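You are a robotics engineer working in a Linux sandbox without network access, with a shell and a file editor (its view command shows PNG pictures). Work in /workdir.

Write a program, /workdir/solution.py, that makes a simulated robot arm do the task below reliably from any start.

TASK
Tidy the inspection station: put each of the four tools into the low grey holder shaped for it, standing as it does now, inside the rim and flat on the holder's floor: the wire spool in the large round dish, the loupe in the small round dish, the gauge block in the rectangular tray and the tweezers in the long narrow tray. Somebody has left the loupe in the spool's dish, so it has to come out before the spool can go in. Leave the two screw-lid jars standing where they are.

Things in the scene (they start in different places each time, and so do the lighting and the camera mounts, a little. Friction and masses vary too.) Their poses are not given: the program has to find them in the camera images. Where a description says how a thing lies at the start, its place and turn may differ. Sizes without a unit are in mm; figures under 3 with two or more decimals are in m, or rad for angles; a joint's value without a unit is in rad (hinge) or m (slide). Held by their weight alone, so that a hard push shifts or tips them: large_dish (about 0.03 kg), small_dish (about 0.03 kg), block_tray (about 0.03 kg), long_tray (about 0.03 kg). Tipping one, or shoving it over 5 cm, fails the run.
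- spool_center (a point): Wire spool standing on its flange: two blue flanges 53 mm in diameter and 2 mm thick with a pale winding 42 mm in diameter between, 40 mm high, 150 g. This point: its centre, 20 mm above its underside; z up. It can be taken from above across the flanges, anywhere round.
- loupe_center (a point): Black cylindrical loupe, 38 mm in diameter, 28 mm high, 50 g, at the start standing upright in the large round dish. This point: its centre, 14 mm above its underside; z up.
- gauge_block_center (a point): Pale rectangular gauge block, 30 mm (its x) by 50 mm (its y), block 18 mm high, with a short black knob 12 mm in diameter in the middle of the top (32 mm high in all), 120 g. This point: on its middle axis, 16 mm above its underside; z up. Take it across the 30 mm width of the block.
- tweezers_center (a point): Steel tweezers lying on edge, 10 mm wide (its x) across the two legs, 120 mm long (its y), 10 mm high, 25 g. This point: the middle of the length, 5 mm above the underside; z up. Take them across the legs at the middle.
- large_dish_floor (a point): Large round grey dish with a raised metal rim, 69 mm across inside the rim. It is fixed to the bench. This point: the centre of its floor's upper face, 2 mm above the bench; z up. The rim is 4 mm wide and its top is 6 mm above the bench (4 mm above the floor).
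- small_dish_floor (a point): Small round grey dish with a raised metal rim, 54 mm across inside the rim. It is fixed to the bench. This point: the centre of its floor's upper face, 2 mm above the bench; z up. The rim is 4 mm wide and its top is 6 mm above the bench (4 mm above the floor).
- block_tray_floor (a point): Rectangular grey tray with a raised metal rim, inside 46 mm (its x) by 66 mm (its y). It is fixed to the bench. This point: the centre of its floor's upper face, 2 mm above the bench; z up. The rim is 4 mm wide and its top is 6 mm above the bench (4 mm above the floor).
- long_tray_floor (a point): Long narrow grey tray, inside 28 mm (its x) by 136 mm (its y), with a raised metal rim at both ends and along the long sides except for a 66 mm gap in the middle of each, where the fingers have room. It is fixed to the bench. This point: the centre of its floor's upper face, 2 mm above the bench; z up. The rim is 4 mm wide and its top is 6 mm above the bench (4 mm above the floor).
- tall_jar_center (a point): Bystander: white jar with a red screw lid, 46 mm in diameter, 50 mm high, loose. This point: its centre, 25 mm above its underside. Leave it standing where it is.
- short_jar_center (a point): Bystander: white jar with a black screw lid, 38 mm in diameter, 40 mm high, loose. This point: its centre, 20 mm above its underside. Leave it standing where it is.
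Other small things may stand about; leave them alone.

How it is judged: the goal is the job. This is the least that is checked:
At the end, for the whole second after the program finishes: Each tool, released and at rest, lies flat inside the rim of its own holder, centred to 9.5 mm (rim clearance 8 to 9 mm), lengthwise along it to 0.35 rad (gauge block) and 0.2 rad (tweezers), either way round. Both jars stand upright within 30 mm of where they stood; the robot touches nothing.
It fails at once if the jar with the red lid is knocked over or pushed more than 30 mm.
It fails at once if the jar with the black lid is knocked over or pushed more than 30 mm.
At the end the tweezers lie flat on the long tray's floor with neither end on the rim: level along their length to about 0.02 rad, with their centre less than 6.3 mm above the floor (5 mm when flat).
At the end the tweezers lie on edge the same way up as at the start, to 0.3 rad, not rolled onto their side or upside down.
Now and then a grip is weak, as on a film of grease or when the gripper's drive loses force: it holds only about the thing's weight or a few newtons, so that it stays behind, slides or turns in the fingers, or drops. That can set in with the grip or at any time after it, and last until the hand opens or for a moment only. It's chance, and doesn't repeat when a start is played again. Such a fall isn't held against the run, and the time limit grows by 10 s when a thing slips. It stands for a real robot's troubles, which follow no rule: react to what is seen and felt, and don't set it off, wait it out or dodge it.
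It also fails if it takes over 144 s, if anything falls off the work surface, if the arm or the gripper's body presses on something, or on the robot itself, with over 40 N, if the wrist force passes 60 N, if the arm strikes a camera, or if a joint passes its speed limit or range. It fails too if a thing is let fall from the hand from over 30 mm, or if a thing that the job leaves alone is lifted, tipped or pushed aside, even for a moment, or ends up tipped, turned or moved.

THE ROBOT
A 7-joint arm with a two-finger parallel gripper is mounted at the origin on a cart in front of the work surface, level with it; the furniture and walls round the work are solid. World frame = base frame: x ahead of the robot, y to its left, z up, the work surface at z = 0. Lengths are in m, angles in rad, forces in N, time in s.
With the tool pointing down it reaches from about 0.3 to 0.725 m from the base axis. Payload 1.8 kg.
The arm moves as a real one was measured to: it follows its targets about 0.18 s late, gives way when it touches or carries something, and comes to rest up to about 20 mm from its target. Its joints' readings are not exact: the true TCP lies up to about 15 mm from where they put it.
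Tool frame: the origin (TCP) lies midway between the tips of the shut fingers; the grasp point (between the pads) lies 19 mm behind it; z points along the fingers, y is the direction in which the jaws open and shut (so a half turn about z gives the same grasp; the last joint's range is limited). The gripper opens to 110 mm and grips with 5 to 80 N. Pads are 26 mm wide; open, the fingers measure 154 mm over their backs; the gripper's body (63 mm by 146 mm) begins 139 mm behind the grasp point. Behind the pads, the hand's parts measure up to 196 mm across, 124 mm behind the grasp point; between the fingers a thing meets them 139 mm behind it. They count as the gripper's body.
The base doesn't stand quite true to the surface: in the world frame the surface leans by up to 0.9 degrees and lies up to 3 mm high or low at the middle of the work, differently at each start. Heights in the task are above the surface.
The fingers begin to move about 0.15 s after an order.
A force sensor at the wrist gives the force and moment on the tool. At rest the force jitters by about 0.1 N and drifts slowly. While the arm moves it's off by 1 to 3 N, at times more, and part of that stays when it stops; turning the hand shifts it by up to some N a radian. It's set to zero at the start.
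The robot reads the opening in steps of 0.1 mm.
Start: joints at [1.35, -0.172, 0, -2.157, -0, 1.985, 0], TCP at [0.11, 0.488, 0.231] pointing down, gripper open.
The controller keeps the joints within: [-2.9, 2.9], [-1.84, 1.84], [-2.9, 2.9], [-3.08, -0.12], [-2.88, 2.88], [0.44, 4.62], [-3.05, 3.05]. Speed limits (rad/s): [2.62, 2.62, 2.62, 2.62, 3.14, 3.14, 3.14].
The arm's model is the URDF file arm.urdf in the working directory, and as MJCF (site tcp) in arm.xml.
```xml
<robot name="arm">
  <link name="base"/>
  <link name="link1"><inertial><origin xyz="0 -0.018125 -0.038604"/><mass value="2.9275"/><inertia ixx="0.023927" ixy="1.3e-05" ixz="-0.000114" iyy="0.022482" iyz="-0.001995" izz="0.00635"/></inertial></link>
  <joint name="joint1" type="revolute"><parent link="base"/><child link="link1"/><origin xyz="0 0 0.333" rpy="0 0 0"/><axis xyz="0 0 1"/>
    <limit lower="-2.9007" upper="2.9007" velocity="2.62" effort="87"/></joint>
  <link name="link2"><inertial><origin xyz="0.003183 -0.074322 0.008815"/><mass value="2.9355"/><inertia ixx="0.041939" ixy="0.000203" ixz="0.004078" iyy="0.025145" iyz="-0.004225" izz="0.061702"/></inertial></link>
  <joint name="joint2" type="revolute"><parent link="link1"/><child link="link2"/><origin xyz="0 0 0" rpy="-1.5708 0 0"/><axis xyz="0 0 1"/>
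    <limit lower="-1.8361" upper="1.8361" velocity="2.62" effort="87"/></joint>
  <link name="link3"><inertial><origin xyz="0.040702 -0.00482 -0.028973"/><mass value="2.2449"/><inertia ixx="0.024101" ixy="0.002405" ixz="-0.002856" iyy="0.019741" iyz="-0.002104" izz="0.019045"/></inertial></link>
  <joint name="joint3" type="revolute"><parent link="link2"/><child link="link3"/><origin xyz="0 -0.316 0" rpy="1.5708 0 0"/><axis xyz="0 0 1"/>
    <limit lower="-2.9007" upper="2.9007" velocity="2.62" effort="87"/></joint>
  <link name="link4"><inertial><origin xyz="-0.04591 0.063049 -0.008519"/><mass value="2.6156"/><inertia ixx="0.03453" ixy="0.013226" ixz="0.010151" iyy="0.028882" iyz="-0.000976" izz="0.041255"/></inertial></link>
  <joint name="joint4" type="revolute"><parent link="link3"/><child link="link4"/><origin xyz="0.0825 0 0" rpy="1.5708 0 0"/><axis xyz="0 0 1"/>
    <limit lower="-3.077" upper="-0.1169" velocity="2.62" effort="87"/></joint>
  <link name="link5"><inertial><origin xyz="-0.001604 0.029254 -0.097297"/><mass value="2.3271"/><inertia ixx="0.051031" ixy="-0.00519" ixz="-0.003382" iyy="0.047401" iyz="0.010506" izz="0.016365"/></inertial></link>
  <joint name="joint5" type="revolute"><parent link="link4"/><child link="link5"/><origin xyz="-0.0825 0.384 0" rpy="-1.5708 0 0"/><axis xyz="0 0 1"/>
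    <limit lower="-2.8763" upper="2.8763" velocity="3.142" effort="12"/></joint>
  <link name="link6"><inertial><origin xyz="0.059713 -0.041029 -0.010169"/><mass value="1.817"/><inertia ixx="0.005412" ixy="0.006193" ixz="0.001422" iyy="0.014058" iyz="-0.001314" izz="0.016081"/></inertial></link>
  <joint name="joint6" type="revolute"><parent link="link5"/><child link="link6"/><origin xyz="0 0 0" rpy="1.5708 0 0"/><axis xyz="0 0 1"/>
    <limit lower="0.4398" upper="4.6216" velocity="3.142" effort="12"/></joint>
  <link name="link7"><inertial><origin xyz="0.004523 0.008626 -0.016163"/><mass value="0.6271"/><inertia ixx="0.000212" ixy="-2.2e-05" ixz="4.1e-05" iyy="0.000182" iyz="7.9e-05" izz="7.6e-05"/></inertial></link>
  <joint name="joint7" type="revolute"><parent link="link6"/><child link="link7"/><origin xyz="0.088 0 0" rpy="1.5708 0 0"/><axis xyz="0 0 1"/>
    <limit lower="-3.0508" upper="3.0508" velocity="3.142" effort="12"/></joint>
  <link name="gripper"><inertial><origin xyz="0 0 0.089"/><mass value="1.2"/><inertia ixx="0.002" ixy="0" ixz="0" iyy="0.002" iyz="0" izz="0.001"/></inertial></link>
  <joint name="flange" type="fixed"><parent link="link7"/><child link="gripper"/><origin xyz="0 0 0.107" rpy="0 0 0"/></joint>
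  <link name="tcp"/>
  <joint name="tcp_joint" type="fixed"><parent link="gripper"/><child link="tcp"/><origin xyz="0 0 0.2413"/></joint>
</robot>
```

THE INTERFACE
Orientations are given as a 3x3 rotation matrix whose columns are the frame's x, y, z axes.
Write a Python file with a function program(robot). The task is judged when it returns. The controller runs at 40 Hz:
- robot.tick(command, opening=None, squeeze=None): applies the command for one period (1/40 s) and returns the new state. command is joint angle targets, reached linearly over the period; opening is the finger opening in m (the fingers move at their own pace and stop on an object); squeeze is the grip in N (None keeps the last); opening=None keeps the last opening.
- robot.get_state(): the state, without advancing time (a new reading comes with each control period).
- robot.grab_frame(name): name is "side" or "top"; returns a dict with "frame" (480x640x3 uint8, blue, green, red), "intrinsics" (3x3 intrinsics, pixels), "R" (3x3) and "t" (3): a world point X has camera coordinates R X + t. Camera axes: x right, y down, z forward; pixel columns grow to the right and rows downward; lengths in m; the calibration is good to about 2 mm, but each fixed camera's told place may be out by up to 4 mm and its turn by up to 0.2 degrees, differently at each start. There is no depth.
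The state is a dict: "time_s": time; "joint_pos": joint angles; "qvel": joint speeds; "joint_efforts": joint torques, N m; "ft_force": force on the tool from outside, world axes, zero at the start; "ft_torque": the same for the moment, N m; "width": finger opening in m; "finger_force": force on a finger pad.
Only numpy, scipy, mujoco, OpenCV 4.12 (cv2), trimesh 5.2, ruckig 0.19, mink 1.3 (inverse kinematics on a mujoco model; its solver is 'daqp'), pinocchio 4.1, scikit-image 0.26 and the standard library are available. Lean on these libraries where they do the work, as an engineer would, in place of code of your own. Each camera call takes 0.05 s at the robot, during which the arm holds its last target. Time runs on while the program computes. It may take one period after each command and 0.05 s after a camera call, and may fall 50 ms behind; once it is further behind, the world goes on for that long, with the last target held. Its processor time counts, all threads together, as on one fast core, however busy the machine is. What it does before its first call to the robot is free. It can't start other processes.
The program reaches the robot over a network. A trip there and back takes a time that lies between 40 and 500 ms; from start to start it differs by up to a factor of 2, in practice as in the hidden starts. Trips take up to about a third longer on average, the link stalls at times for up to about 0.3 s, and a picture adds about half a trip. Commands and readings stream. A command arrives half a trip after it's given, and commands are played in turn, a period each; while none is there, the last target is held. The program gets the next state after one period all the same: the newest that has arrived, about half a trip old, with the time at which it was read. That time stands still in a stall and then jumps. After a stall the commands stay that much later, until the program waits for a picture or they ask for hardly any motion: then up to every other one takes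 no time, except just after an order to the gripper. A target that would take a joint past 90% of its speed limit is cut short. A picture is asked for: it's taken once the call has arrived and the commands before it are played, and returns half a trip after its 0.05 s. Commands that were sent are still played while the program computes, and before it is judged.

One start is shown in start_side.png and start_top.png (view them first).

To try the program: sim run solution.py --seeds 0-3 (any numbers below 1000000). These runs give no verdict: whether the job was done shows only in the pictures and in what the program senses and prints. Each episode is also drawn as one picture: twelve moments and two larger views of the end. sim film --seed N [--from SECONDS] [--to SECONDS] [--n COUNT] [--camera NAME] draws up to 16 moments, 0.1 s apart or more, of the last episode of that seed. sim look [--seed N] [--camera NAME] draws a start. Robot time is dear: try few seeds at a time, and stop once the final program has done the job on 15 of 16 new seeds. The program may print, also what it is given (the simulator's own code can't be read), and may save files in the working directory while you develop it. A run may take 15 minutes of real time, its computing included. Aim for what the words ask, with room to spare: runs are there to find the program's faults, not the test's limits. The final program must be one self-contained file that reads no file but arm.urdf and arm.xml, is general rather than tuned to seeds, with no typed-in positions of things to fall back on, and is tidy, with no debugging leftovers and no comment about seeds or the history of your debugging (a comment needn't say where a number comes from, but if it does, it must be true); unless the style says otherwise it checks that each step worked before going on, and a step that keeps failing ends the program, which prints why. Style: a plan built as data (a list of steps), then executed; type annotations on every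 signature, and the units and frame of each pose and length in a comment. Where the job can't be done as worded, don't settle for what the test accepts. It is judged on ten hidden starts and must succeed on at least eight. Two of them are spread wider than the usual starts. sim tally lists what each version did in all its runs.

View /workdir/start_side.png

View /workdir/start_top.png

```bash
cd /workdir; ls -la; cat arm.xml; sim --help; nproc; python -V
```

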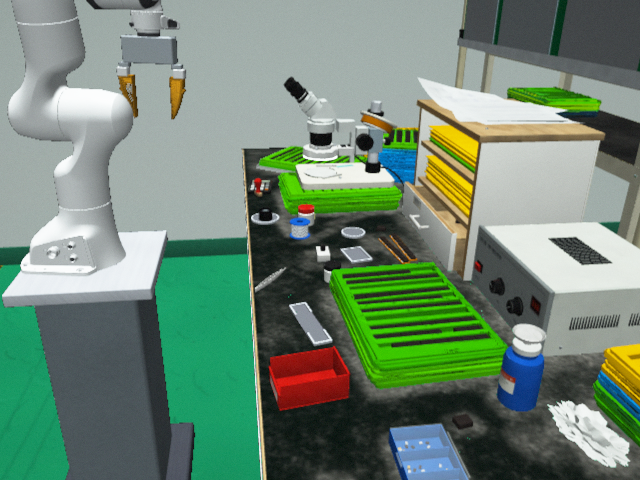

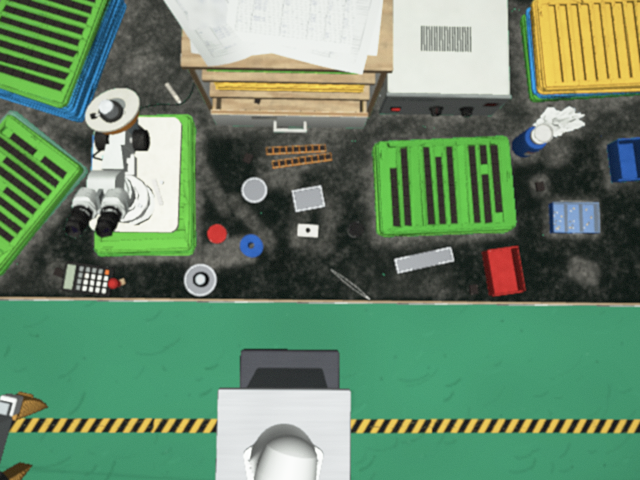

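```text
total 956
drwxr-xr-x  3 agent agent   4096 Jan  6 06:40 .
drwxr-xr-x 23 root  root    4096 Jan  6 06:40 ..
-rw-r--r--  1 agent agent   3548 Jan  1  1970 arm.urdf
-rw-r--r--  1 agent agent   2521 Jan  1  1970 arm.xml
drwxr-xr-x  2 agent agent   4096 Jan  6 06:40 pics
-rw-r--r--  1 agent agent 502909 Jan  1  1970 start_side.png
-rw-r--r--  1 agent agent 452790 Jan  1  1970 start_top.png
<mujoco model="arm">
  <compiler angle="radian" eulerseq="XYZ"/>
  <worldbody>
    <body name="link1" pos="0 0 0.333" euler="0 0 0">
      <joint name="joint1" axis="0 0 1" range="-2.9007 2.9007" armature="0.187"/>
      <inertial pos="0 -0.018125 -0.038604" mass="2.9275" fullinertia="0.023927 0.022482 0.00635 1.3e-05 -0.000114 -0.001995"/>
      <body name="link2" pos="0 0 0" euler="-1.5708 0 0">
        <joint name="joint2" axis="0 0 1" range="-1.8361 1.8361" armature="0.0886"/>
        <inertial pos="0.003183 -0.074322 0.008815" mass="2.9355" fullinertia="0.041939 0.025145 0.061702 0.000203 0.004078 -0.004225"/>
        <body name="link3" pos="0 -0.316 0" euler="1.5708 0 0">
          <joint name="joint3" axis="0 0 1" range="-2.9007 2.9007" armature="0.0942"/>
          <inertial pos="0.040702 -0.00482 -0.028973" mass="2.2449" fullinertia="0.024101 0.019741 0.019045 0.002405 -0.002856 -0.002104"/>
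          <body name="link4" pos="0.0825 0 0" euler="1.5708 0 0">
            <joint name="joint4" axis="0 0 1" range="-3.077 -0.1169" armature="0.119"/>
            <inertial pos="-0.04591 0.063049 -0.008519" mass="2.6156" fullinertia="0.03453 0.028882 0.041255 0.013226 0.010151 -0.000976"/>
            <body name="link5" pos="-0.0825 0.384 0" euler="-1.5708 0 0">
              <joint name="joint5" axis="0 0 1" range="-2.8763 2.8763" armature="0.0706"/>
              <inertial pos="-0.001604 0.029254 -0.097297" mass="2.3271" fullinertia="0.051031 0.047401 0.016365 -0.00519 -0.003382 0.010506"/>
              <body name="link6" pos="0 0 0" euler="1.5708 0 0">
                <joint name="joint6" axis="0 0 1" range="0.4398 4.6216" armature="0.0382"/>
                <inertial pos="0.059713 -0.041029 -0.010169" mass="1.817" fullinertia="0.005412 0.014058 0.016081 0.006193 0.001422 -0.001314"/>
                <body name="link7" pos="0.088 0 0" euler="1.5708 0 0">
                  <joint name="joint7" axis="0 0 1" range="-3.0508 3.0508" armature="0.0348"/>
                  <inertial pos="0.004523 0.008626 -0.016163" mass="0.6271" fullinertia="0.000212 0.000182 7.6e-05 -2.2e-05 4.1e-05 7.9e-05"/>
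                  <body name="gripper" pos="0 0 0.107" euler="0 0 0">
                    <inertial pos="0 0 0.089" mass="1.2" diaginertia="0.002 0.002 0.001"/>
                    <site name="tcp" pos="0 0 0.2413"/>
                  </body>
                </body>
              </body>
            </body>
          </body>
        </body>
      </body>
    </body>
  </worldbody>
</mujoco>usage: sim [-h] {run,look,film,tally} ...

positional arguments:
  {run,look,film,tally}

options:
  -h, --help            show this help message and exit
4
Python 3.13.15
```

```bash
cd /workdir; for c in run look film tally; do sim $c --help; done; ls pics; sim tally
```

```bash
cd /workdir; python -c "
import cv2
a=cv2.imread('start_top.png');print(a.shape)
cv2.imwrite('/tmp/a.png',cv2.resize(a[130:320,160:480],None,fx=4,fy=4,interpolation=cv2.INTER_CUBIC))
a=cv2.imread('start_side.png')
cv2.imwrite('/tmp/b.png',cv2.resize(a[170:370,220:440],None,fx=5,fy=5,interpolation=cv2.INTER_CUBIC))"
```

View /tmp/a.png

View /tmp/b.png

```text
usage: sim run [-h] [--seeds SEEDS] [--film] program

positional arguments:
  program

options:
  -h, --help     show this help message and exit
  --seeds SEEDS
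  --film
usage: sim look [-h] [--seed SEED] [--camera CAMERA]

options:
  -h, --help       show this help message and exit
  --seed SEED
  --camera CAMERA
usage: sim film [-h] [--seed SEED] [--from START] [--to STOP] [--n N]
                [--camera CAMERA]

options:
  -h, --help       show this help message and exit
  --seed SEED
  --from START
  --to STOP
  --n N
  --camera CAMERA
usage: sim tally [-h] [program]

positional arguments:
  program

options:
  -h, --help  show this help message and exit
no runs yet
```

```text
(480, 640, 3)
```

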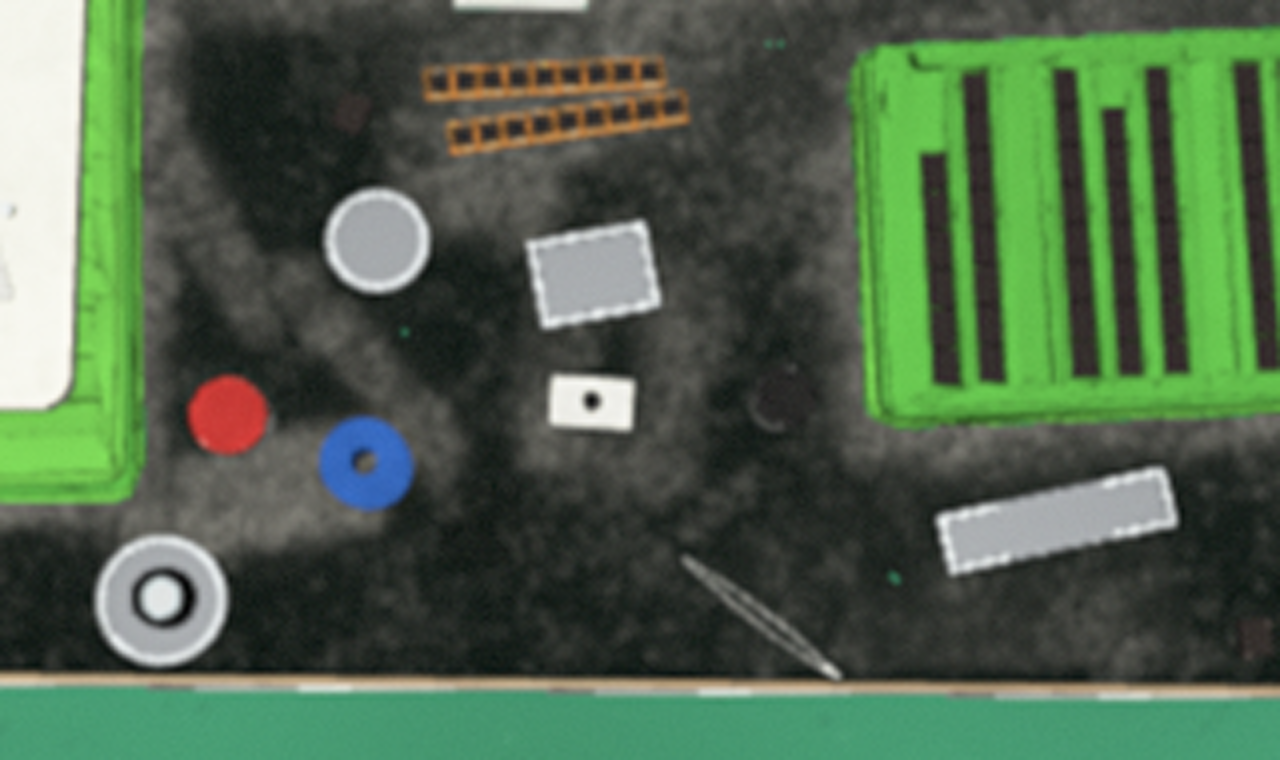

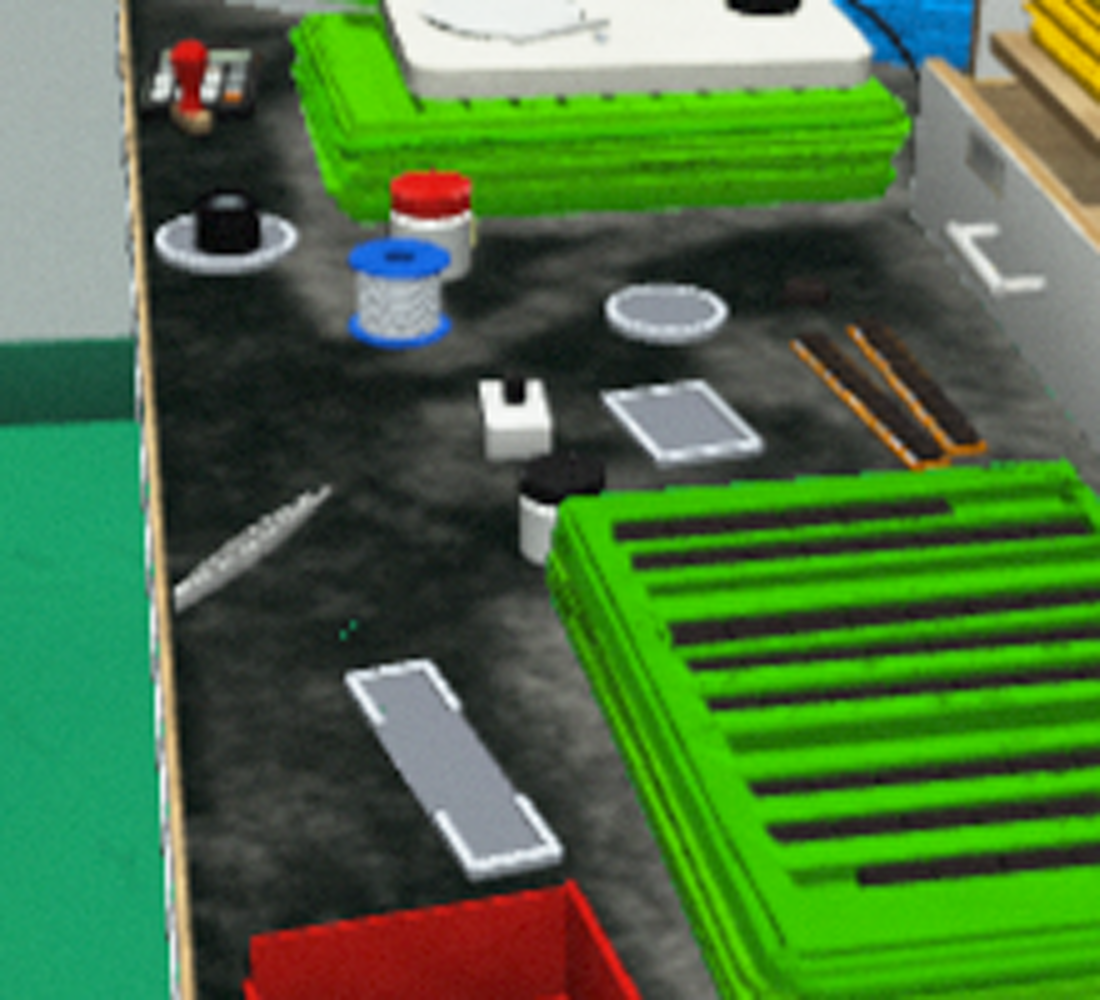

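```bash
cd /workdir; time sim look --seed 1; sim look --seed 2 --camera top; ls -la . pics
mkdir -p dev; cat > dev/grab.py <<'E'
import numpy as np, pickle, time
def program(robot):
    s=robot.get_state(); print(s)
    out={}
    for n in ("top","side"):
        f=robot.grab_frame(n); out[n]=f
        print(n,f['intrinsics'],f['R'],f['t'],-f['R'].T@f['t'],robot.get_state()['time_s'], f.keys())
    out['top2']=robot.grab_frame('top')
    pickle.dump(out,open('dev/g_%d.pkl'%int(abs(out['top']['t'][0])*1e6),'wb'))
E
time sim run dev/grab.py --seeds 0; ls dev pics
```

```text
picture: /workdir/pics/look_1.png
picture: /workdir/pics/look_2.png
.:
total 956
drwxr-xr-x  3 agent agent   4096 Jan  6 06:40 .
drwxr-xr-x 23 root  root    4096 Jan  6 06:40 ..
-rw-r--r--  1 agent agent   3548 Jan  1  1970 arm.urdf
-rw-r--r--  1 agent agent   2521 Jan  1  1970 arm.xml
drwxr-xr-x  2 agent agent   4096 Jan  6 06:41 pics
-rw-r--r--  1 agent agent 502909 Jan  1  1970 start_side.png
-rw-r--r--  1 agent agent 452790 Jan  1  1970 start_top.png

pics:
total 948
drwxr-xr-x 2 agent agent   4096 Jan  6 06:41 .
drwxr-xr-x 3 agent agent   4096 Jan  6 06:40 ..
-rw-r--r-- 1 agent agent 501165 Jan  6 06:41 look_1.png
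-rw-r--r-- 1 agent agent 457548 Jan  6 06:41 look_2.png
seed 0: ran (1.95 s)
  peaks (forces smoothed over 0.04 s; joint_speed as a share of its limit): {'wrist_N': 0.06, 'joint_speed': 0.0}
  printed:
    {'time_s': 0.0, 'joint_pos': array([ 1.34997892e+00, -1.69068972e-01,  9.58611716e-06, -2.15809966e+00,
            3.93333756e-08,  1.98498422e+00,  3.98460674e-05]), 'qvel': array([-1.64360166e-03, -5.38982855e-04, -1.59442979e-03, -1.26708343e-05,
            2.80335310e-04,  2.85352484e-03,  3.44457143e-04]), 'joint_efforts': array([ -0.10336891, -27.84248467,  -0.21955737,  25.48066531,
             0.74580213,   2.70961241,   0.05903257]), 'ft_force': array([0., 0., 0.]), 'ft_torque': array([-0.00174354, -0.00112778, -0.00262255]), 'finger_force': 0.0, 'width': 0.11055000000000001}
    top [[548.87226347   0.         314.15349947]
     [  0.         548.87226347 234.0269665 ]
     [  0.           0.           1.        ]] [[ 0.00408192 -0.99997169 -0.0063219 ]
     [-0.99424099 -0.00338135 -0.10711404]
     [ 0.10708963  0.00672272 -0.99422664]] [-0.03677208  0.5346366   1.30982777] [ 0.39143875 -0.04376885  1.35930029] 0.1583 dict_keys(['frame', 'intrinsics', 'R', 't'])
    side [[558.37794086   0.         316.72263954]
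     [  0.         558.37794086 237.98898948]
     [  0.           0.           1.        ]] [[ 0.98816278 -0.15185308 -0.0217935 ]
     [-0.07659391 -0.3652774  -0.92774231]
     [ 0.13291986  0.91842967 -0.37258455]] [-0.51760691  0.06895764  1.31596597] [ 0.34184362 -1.26203374  0.54300304] 0.375 dict_keys(['frame', 'intrinsics', 'R', 't'])
1 run
dev:
g_36772.pkl
grab.py

pics:
look_1.png
look_2.png

real	0m5.397s
user	0m0.021s
sys	0m0.008s

real	0m6.002s
user	0m0.030s
sys	0m0.004s
```

```bash
cd /workdir; mkdir -p dev/looks; for s in $(seq 1 24); do for c in top side; do sim look --seed $s --camera $c >/dev/null; mv pics/look_$s.png dev/looks/${c}_$s.png; done; done
python -c "
import cv2,numpy as np
for k in range(2):
  ims=[cv2.resize(cv2.imread(f'dev/looks/top_{s}.png')[120:320,150:510],None,fx=1.6,fy=1.6,interpolation=cv2.INTER_CUBIC) for s in range(1+12*k,13+12*k)]
  cv2.imwrite(f'/tmp/m{k}.png',np.vstack([np.hstack(ims[i:i+3]) for i in range(0,12,3)]))
ims=[cv2.resize(cv2.imread(f'dev/looks/side_{s}.png')[160:380,210:450],None,fx=1.8,fy=1.8,interpolation=cv2.INTER_CUBIC) for s in range(1,13)]
cv2.imwrite(f'/tmp/m2.png',np.vstack([np.hstack(ims[i:i+4]) for i in range(0,12,4)]))
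"
```

View /tmp/m0.png

View /tmp/m1.png

View /tmp/m2.png

```text
mv: cannot stat 'pics/look_1.png': No such file or directory
mv: cannot stat 'pics/look_2.png': No such file or directory
mv: cannot stat 'pics/look_3.png': No such file or directory
mv: cannot stat 'pics/look_4.png': No such file or directory
mv: cannot stat 'pics/look_5.png': No such file or directory
mv: cannot stat 'pics/look_6.png': No such file or directory
mv: cannot stat 'pics/look_7.png': No such file or directory
mv: cannot stat 'pics/look_8.png': No such file or directory
mv: cannot stat 'pics/look_9.png': No such file or directory
mv: cannot stat 'pics/look_10.png': No such file or directory
mv: cannot stat 'pics/look_11.png': No such file or directory
mv: cannot stat 'pics/look_12.png': No such file or directory
mv: cannot stat 'pics/look_13.png': No such file or directory
mv: cannot stat 'pics/look_14.png': No such file or directory
mv: cannot stat 'pics/look_15.png': No such file or directory
mv: cannot stat 'pics/look_16.png': No such file or directory
mv: cannot stat 'pics/look_17.png': No such file or directory
mv: cannot stat 'pics/look_18.png': No such file or directory
mv: cannot stat 'pics/look_19.png': No such file or directory
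mv: cannot stat 'pics/look_20.png': No such file or directory
mv: cannot stat 'pics/look_21.png': No such file or directory
mv: cannot stat 'pics/look_22.png': No such file or directory
mv: cannot stat 'pics/look_23.png': No such file or directory
mv: cannot stat 'pics/look_24.png': No such file or directory
[ WARN:0@0.603] global loadsave.cpp:275 findDecoder imread_('dev/looks/side_1.png'): can't open/read file: check file path/integrity
Traceback (most recent call last):
  File "<string>", line 6, in <module>
    ims=[cv2.resize(cv2.imread(f'dev/looks/side_{s}.png')[160:380,210:450],None,fx=1.8,fy=1.8,interpolation=cv2.INTER_CUBIC) for s in range(1,13)]
                    ~~~~~~~~~~~~~~~~~~~~~~~~~~~~~~~~~~~~~^^^^^^^^^^^^^^^^^
TypeError: 'NoneType' object is not subscriptable
```

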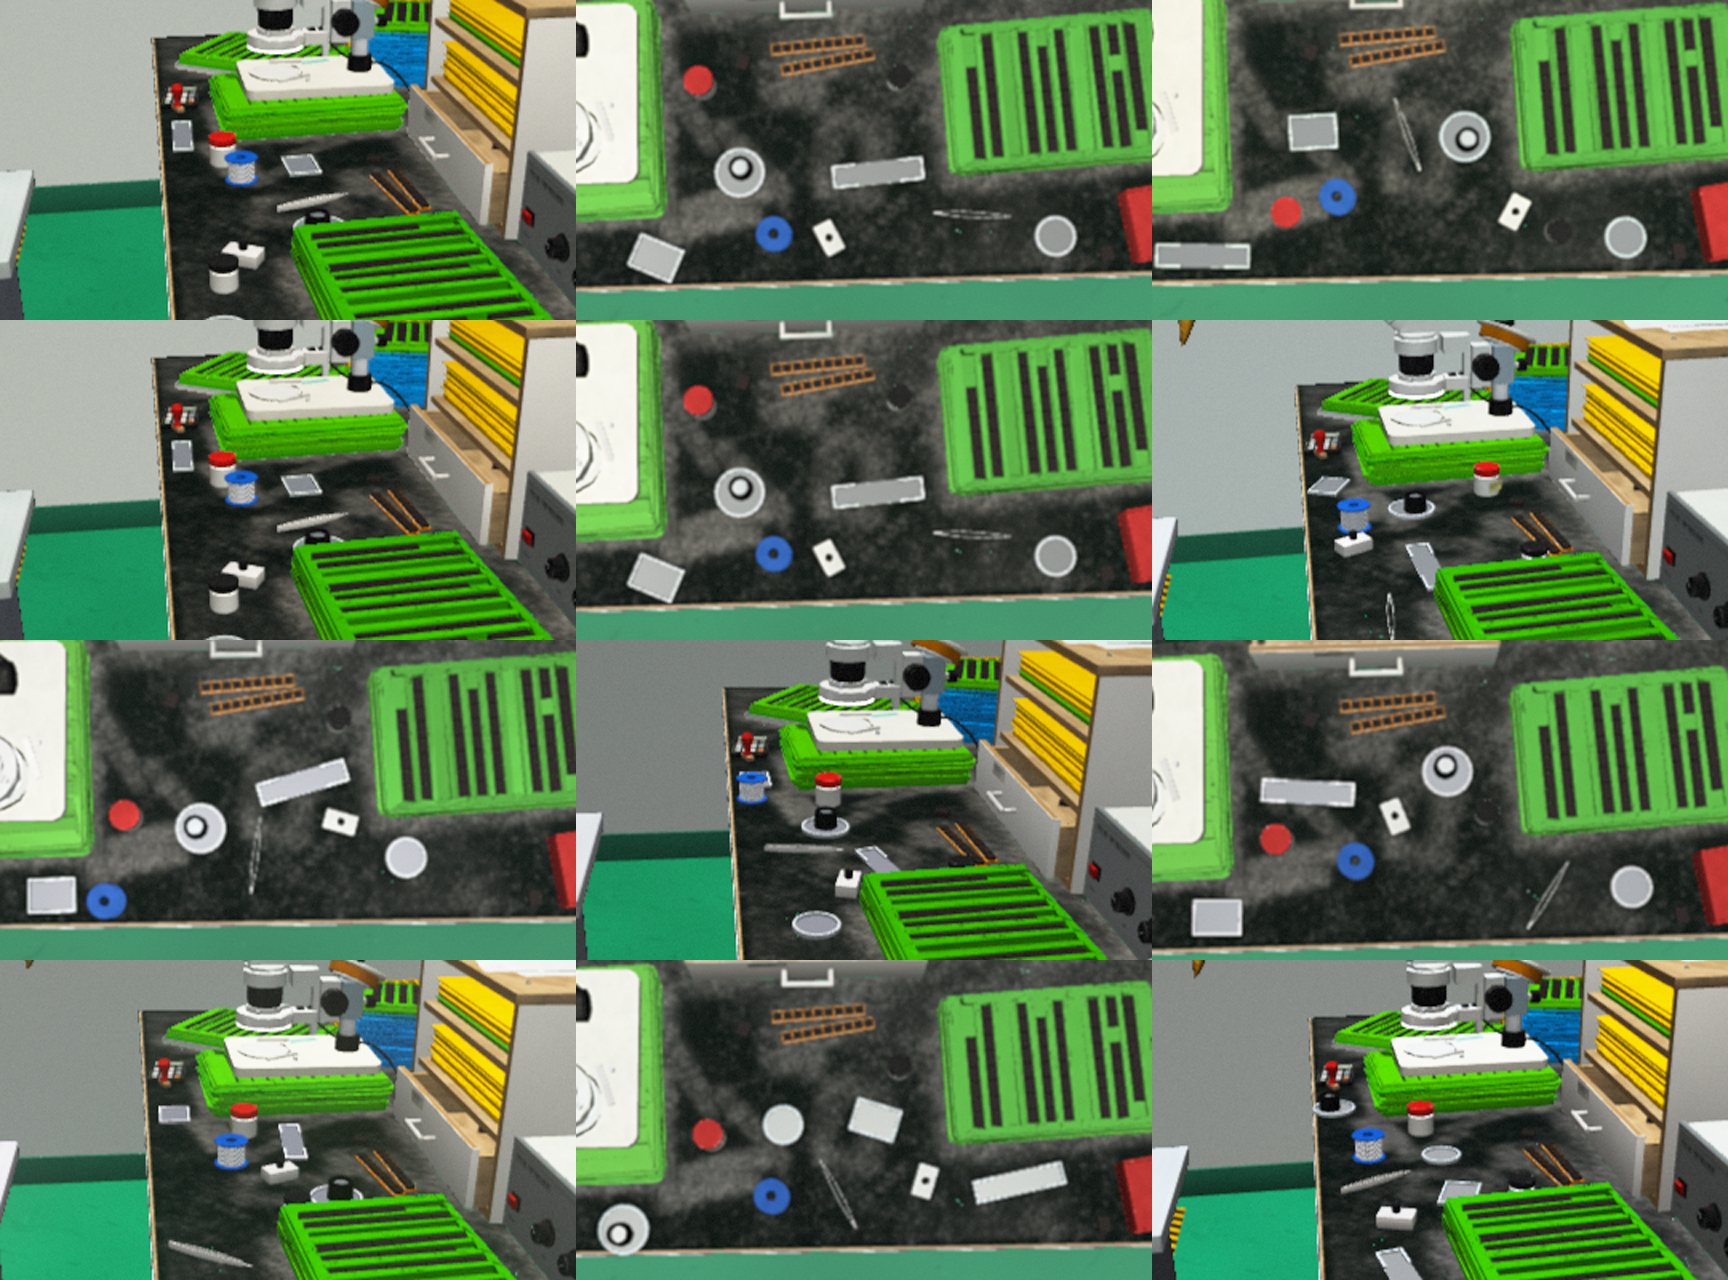

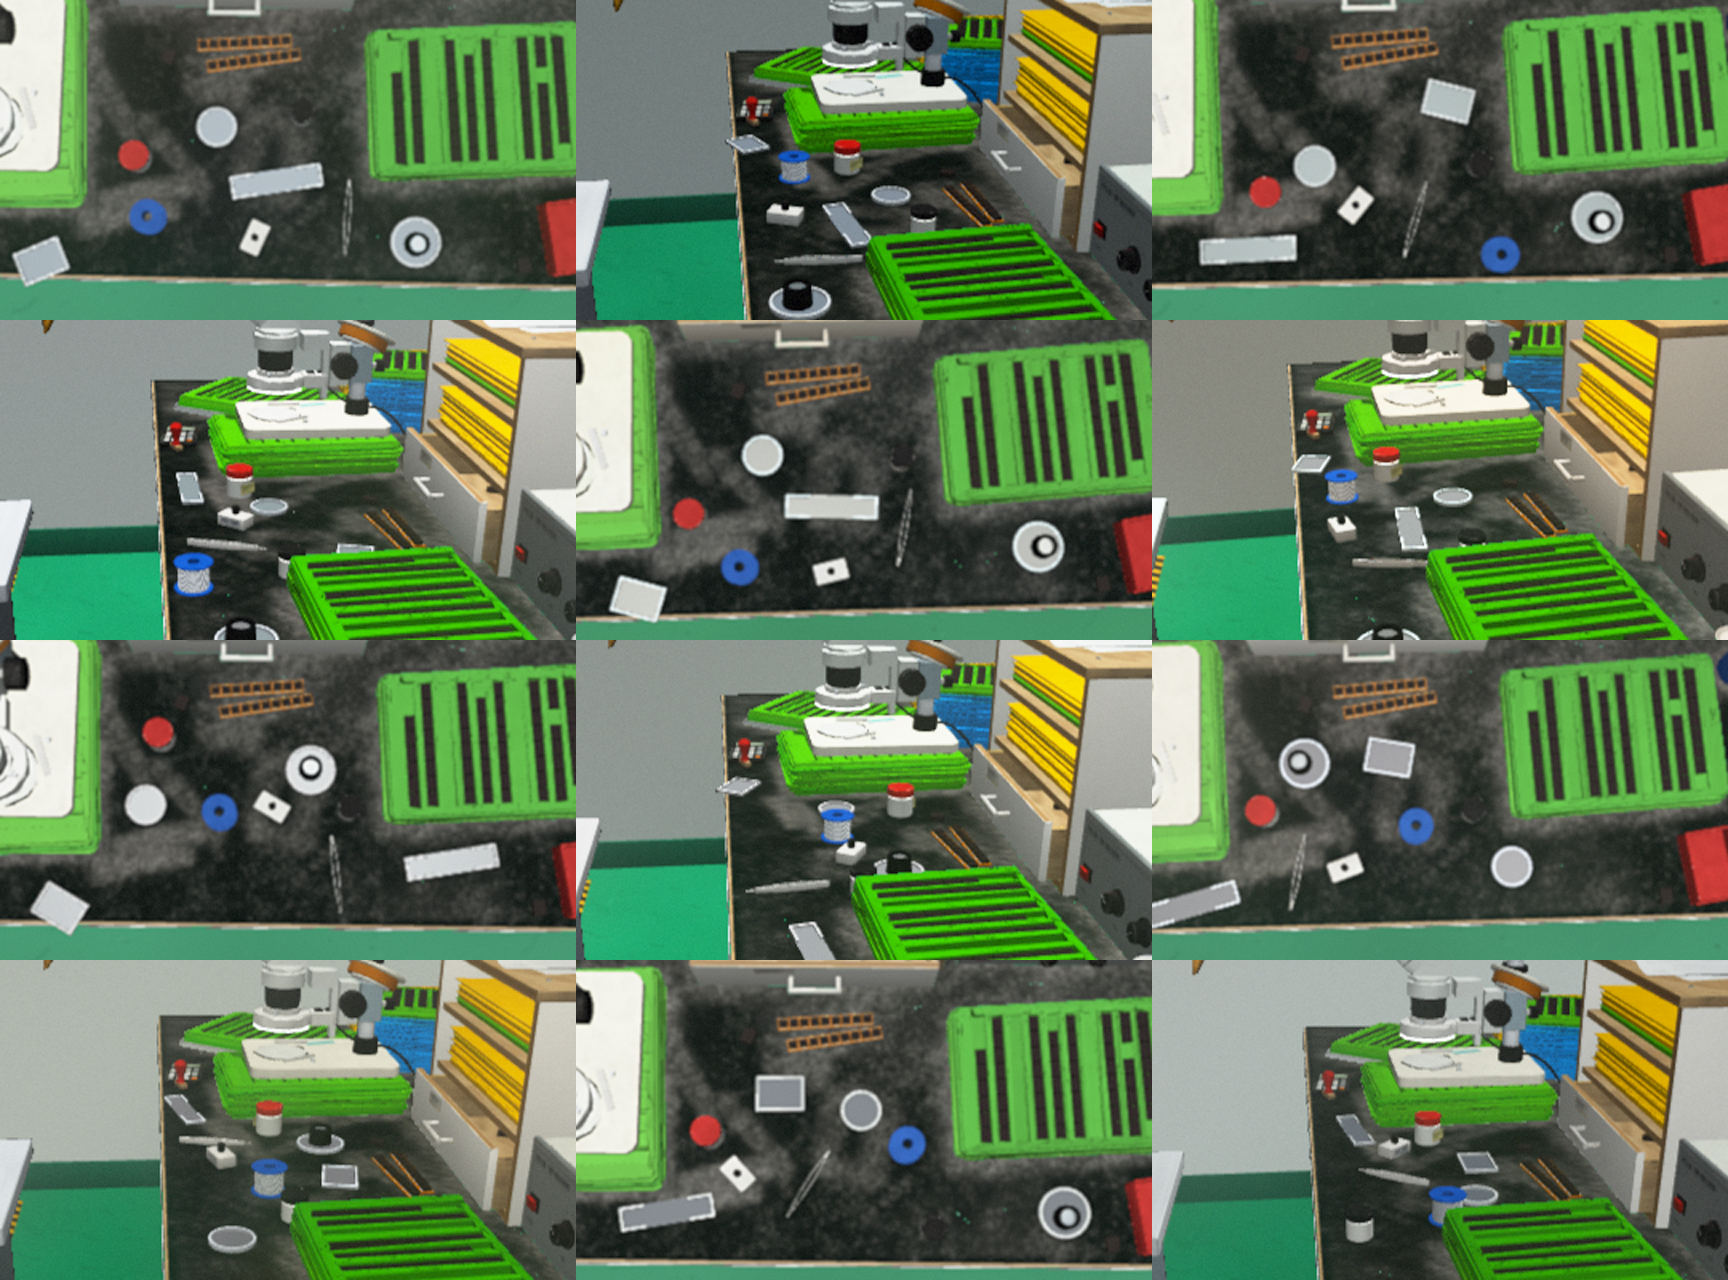

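```text
The path /tmp/m2.png does not exist. Please provide a valid path.
```

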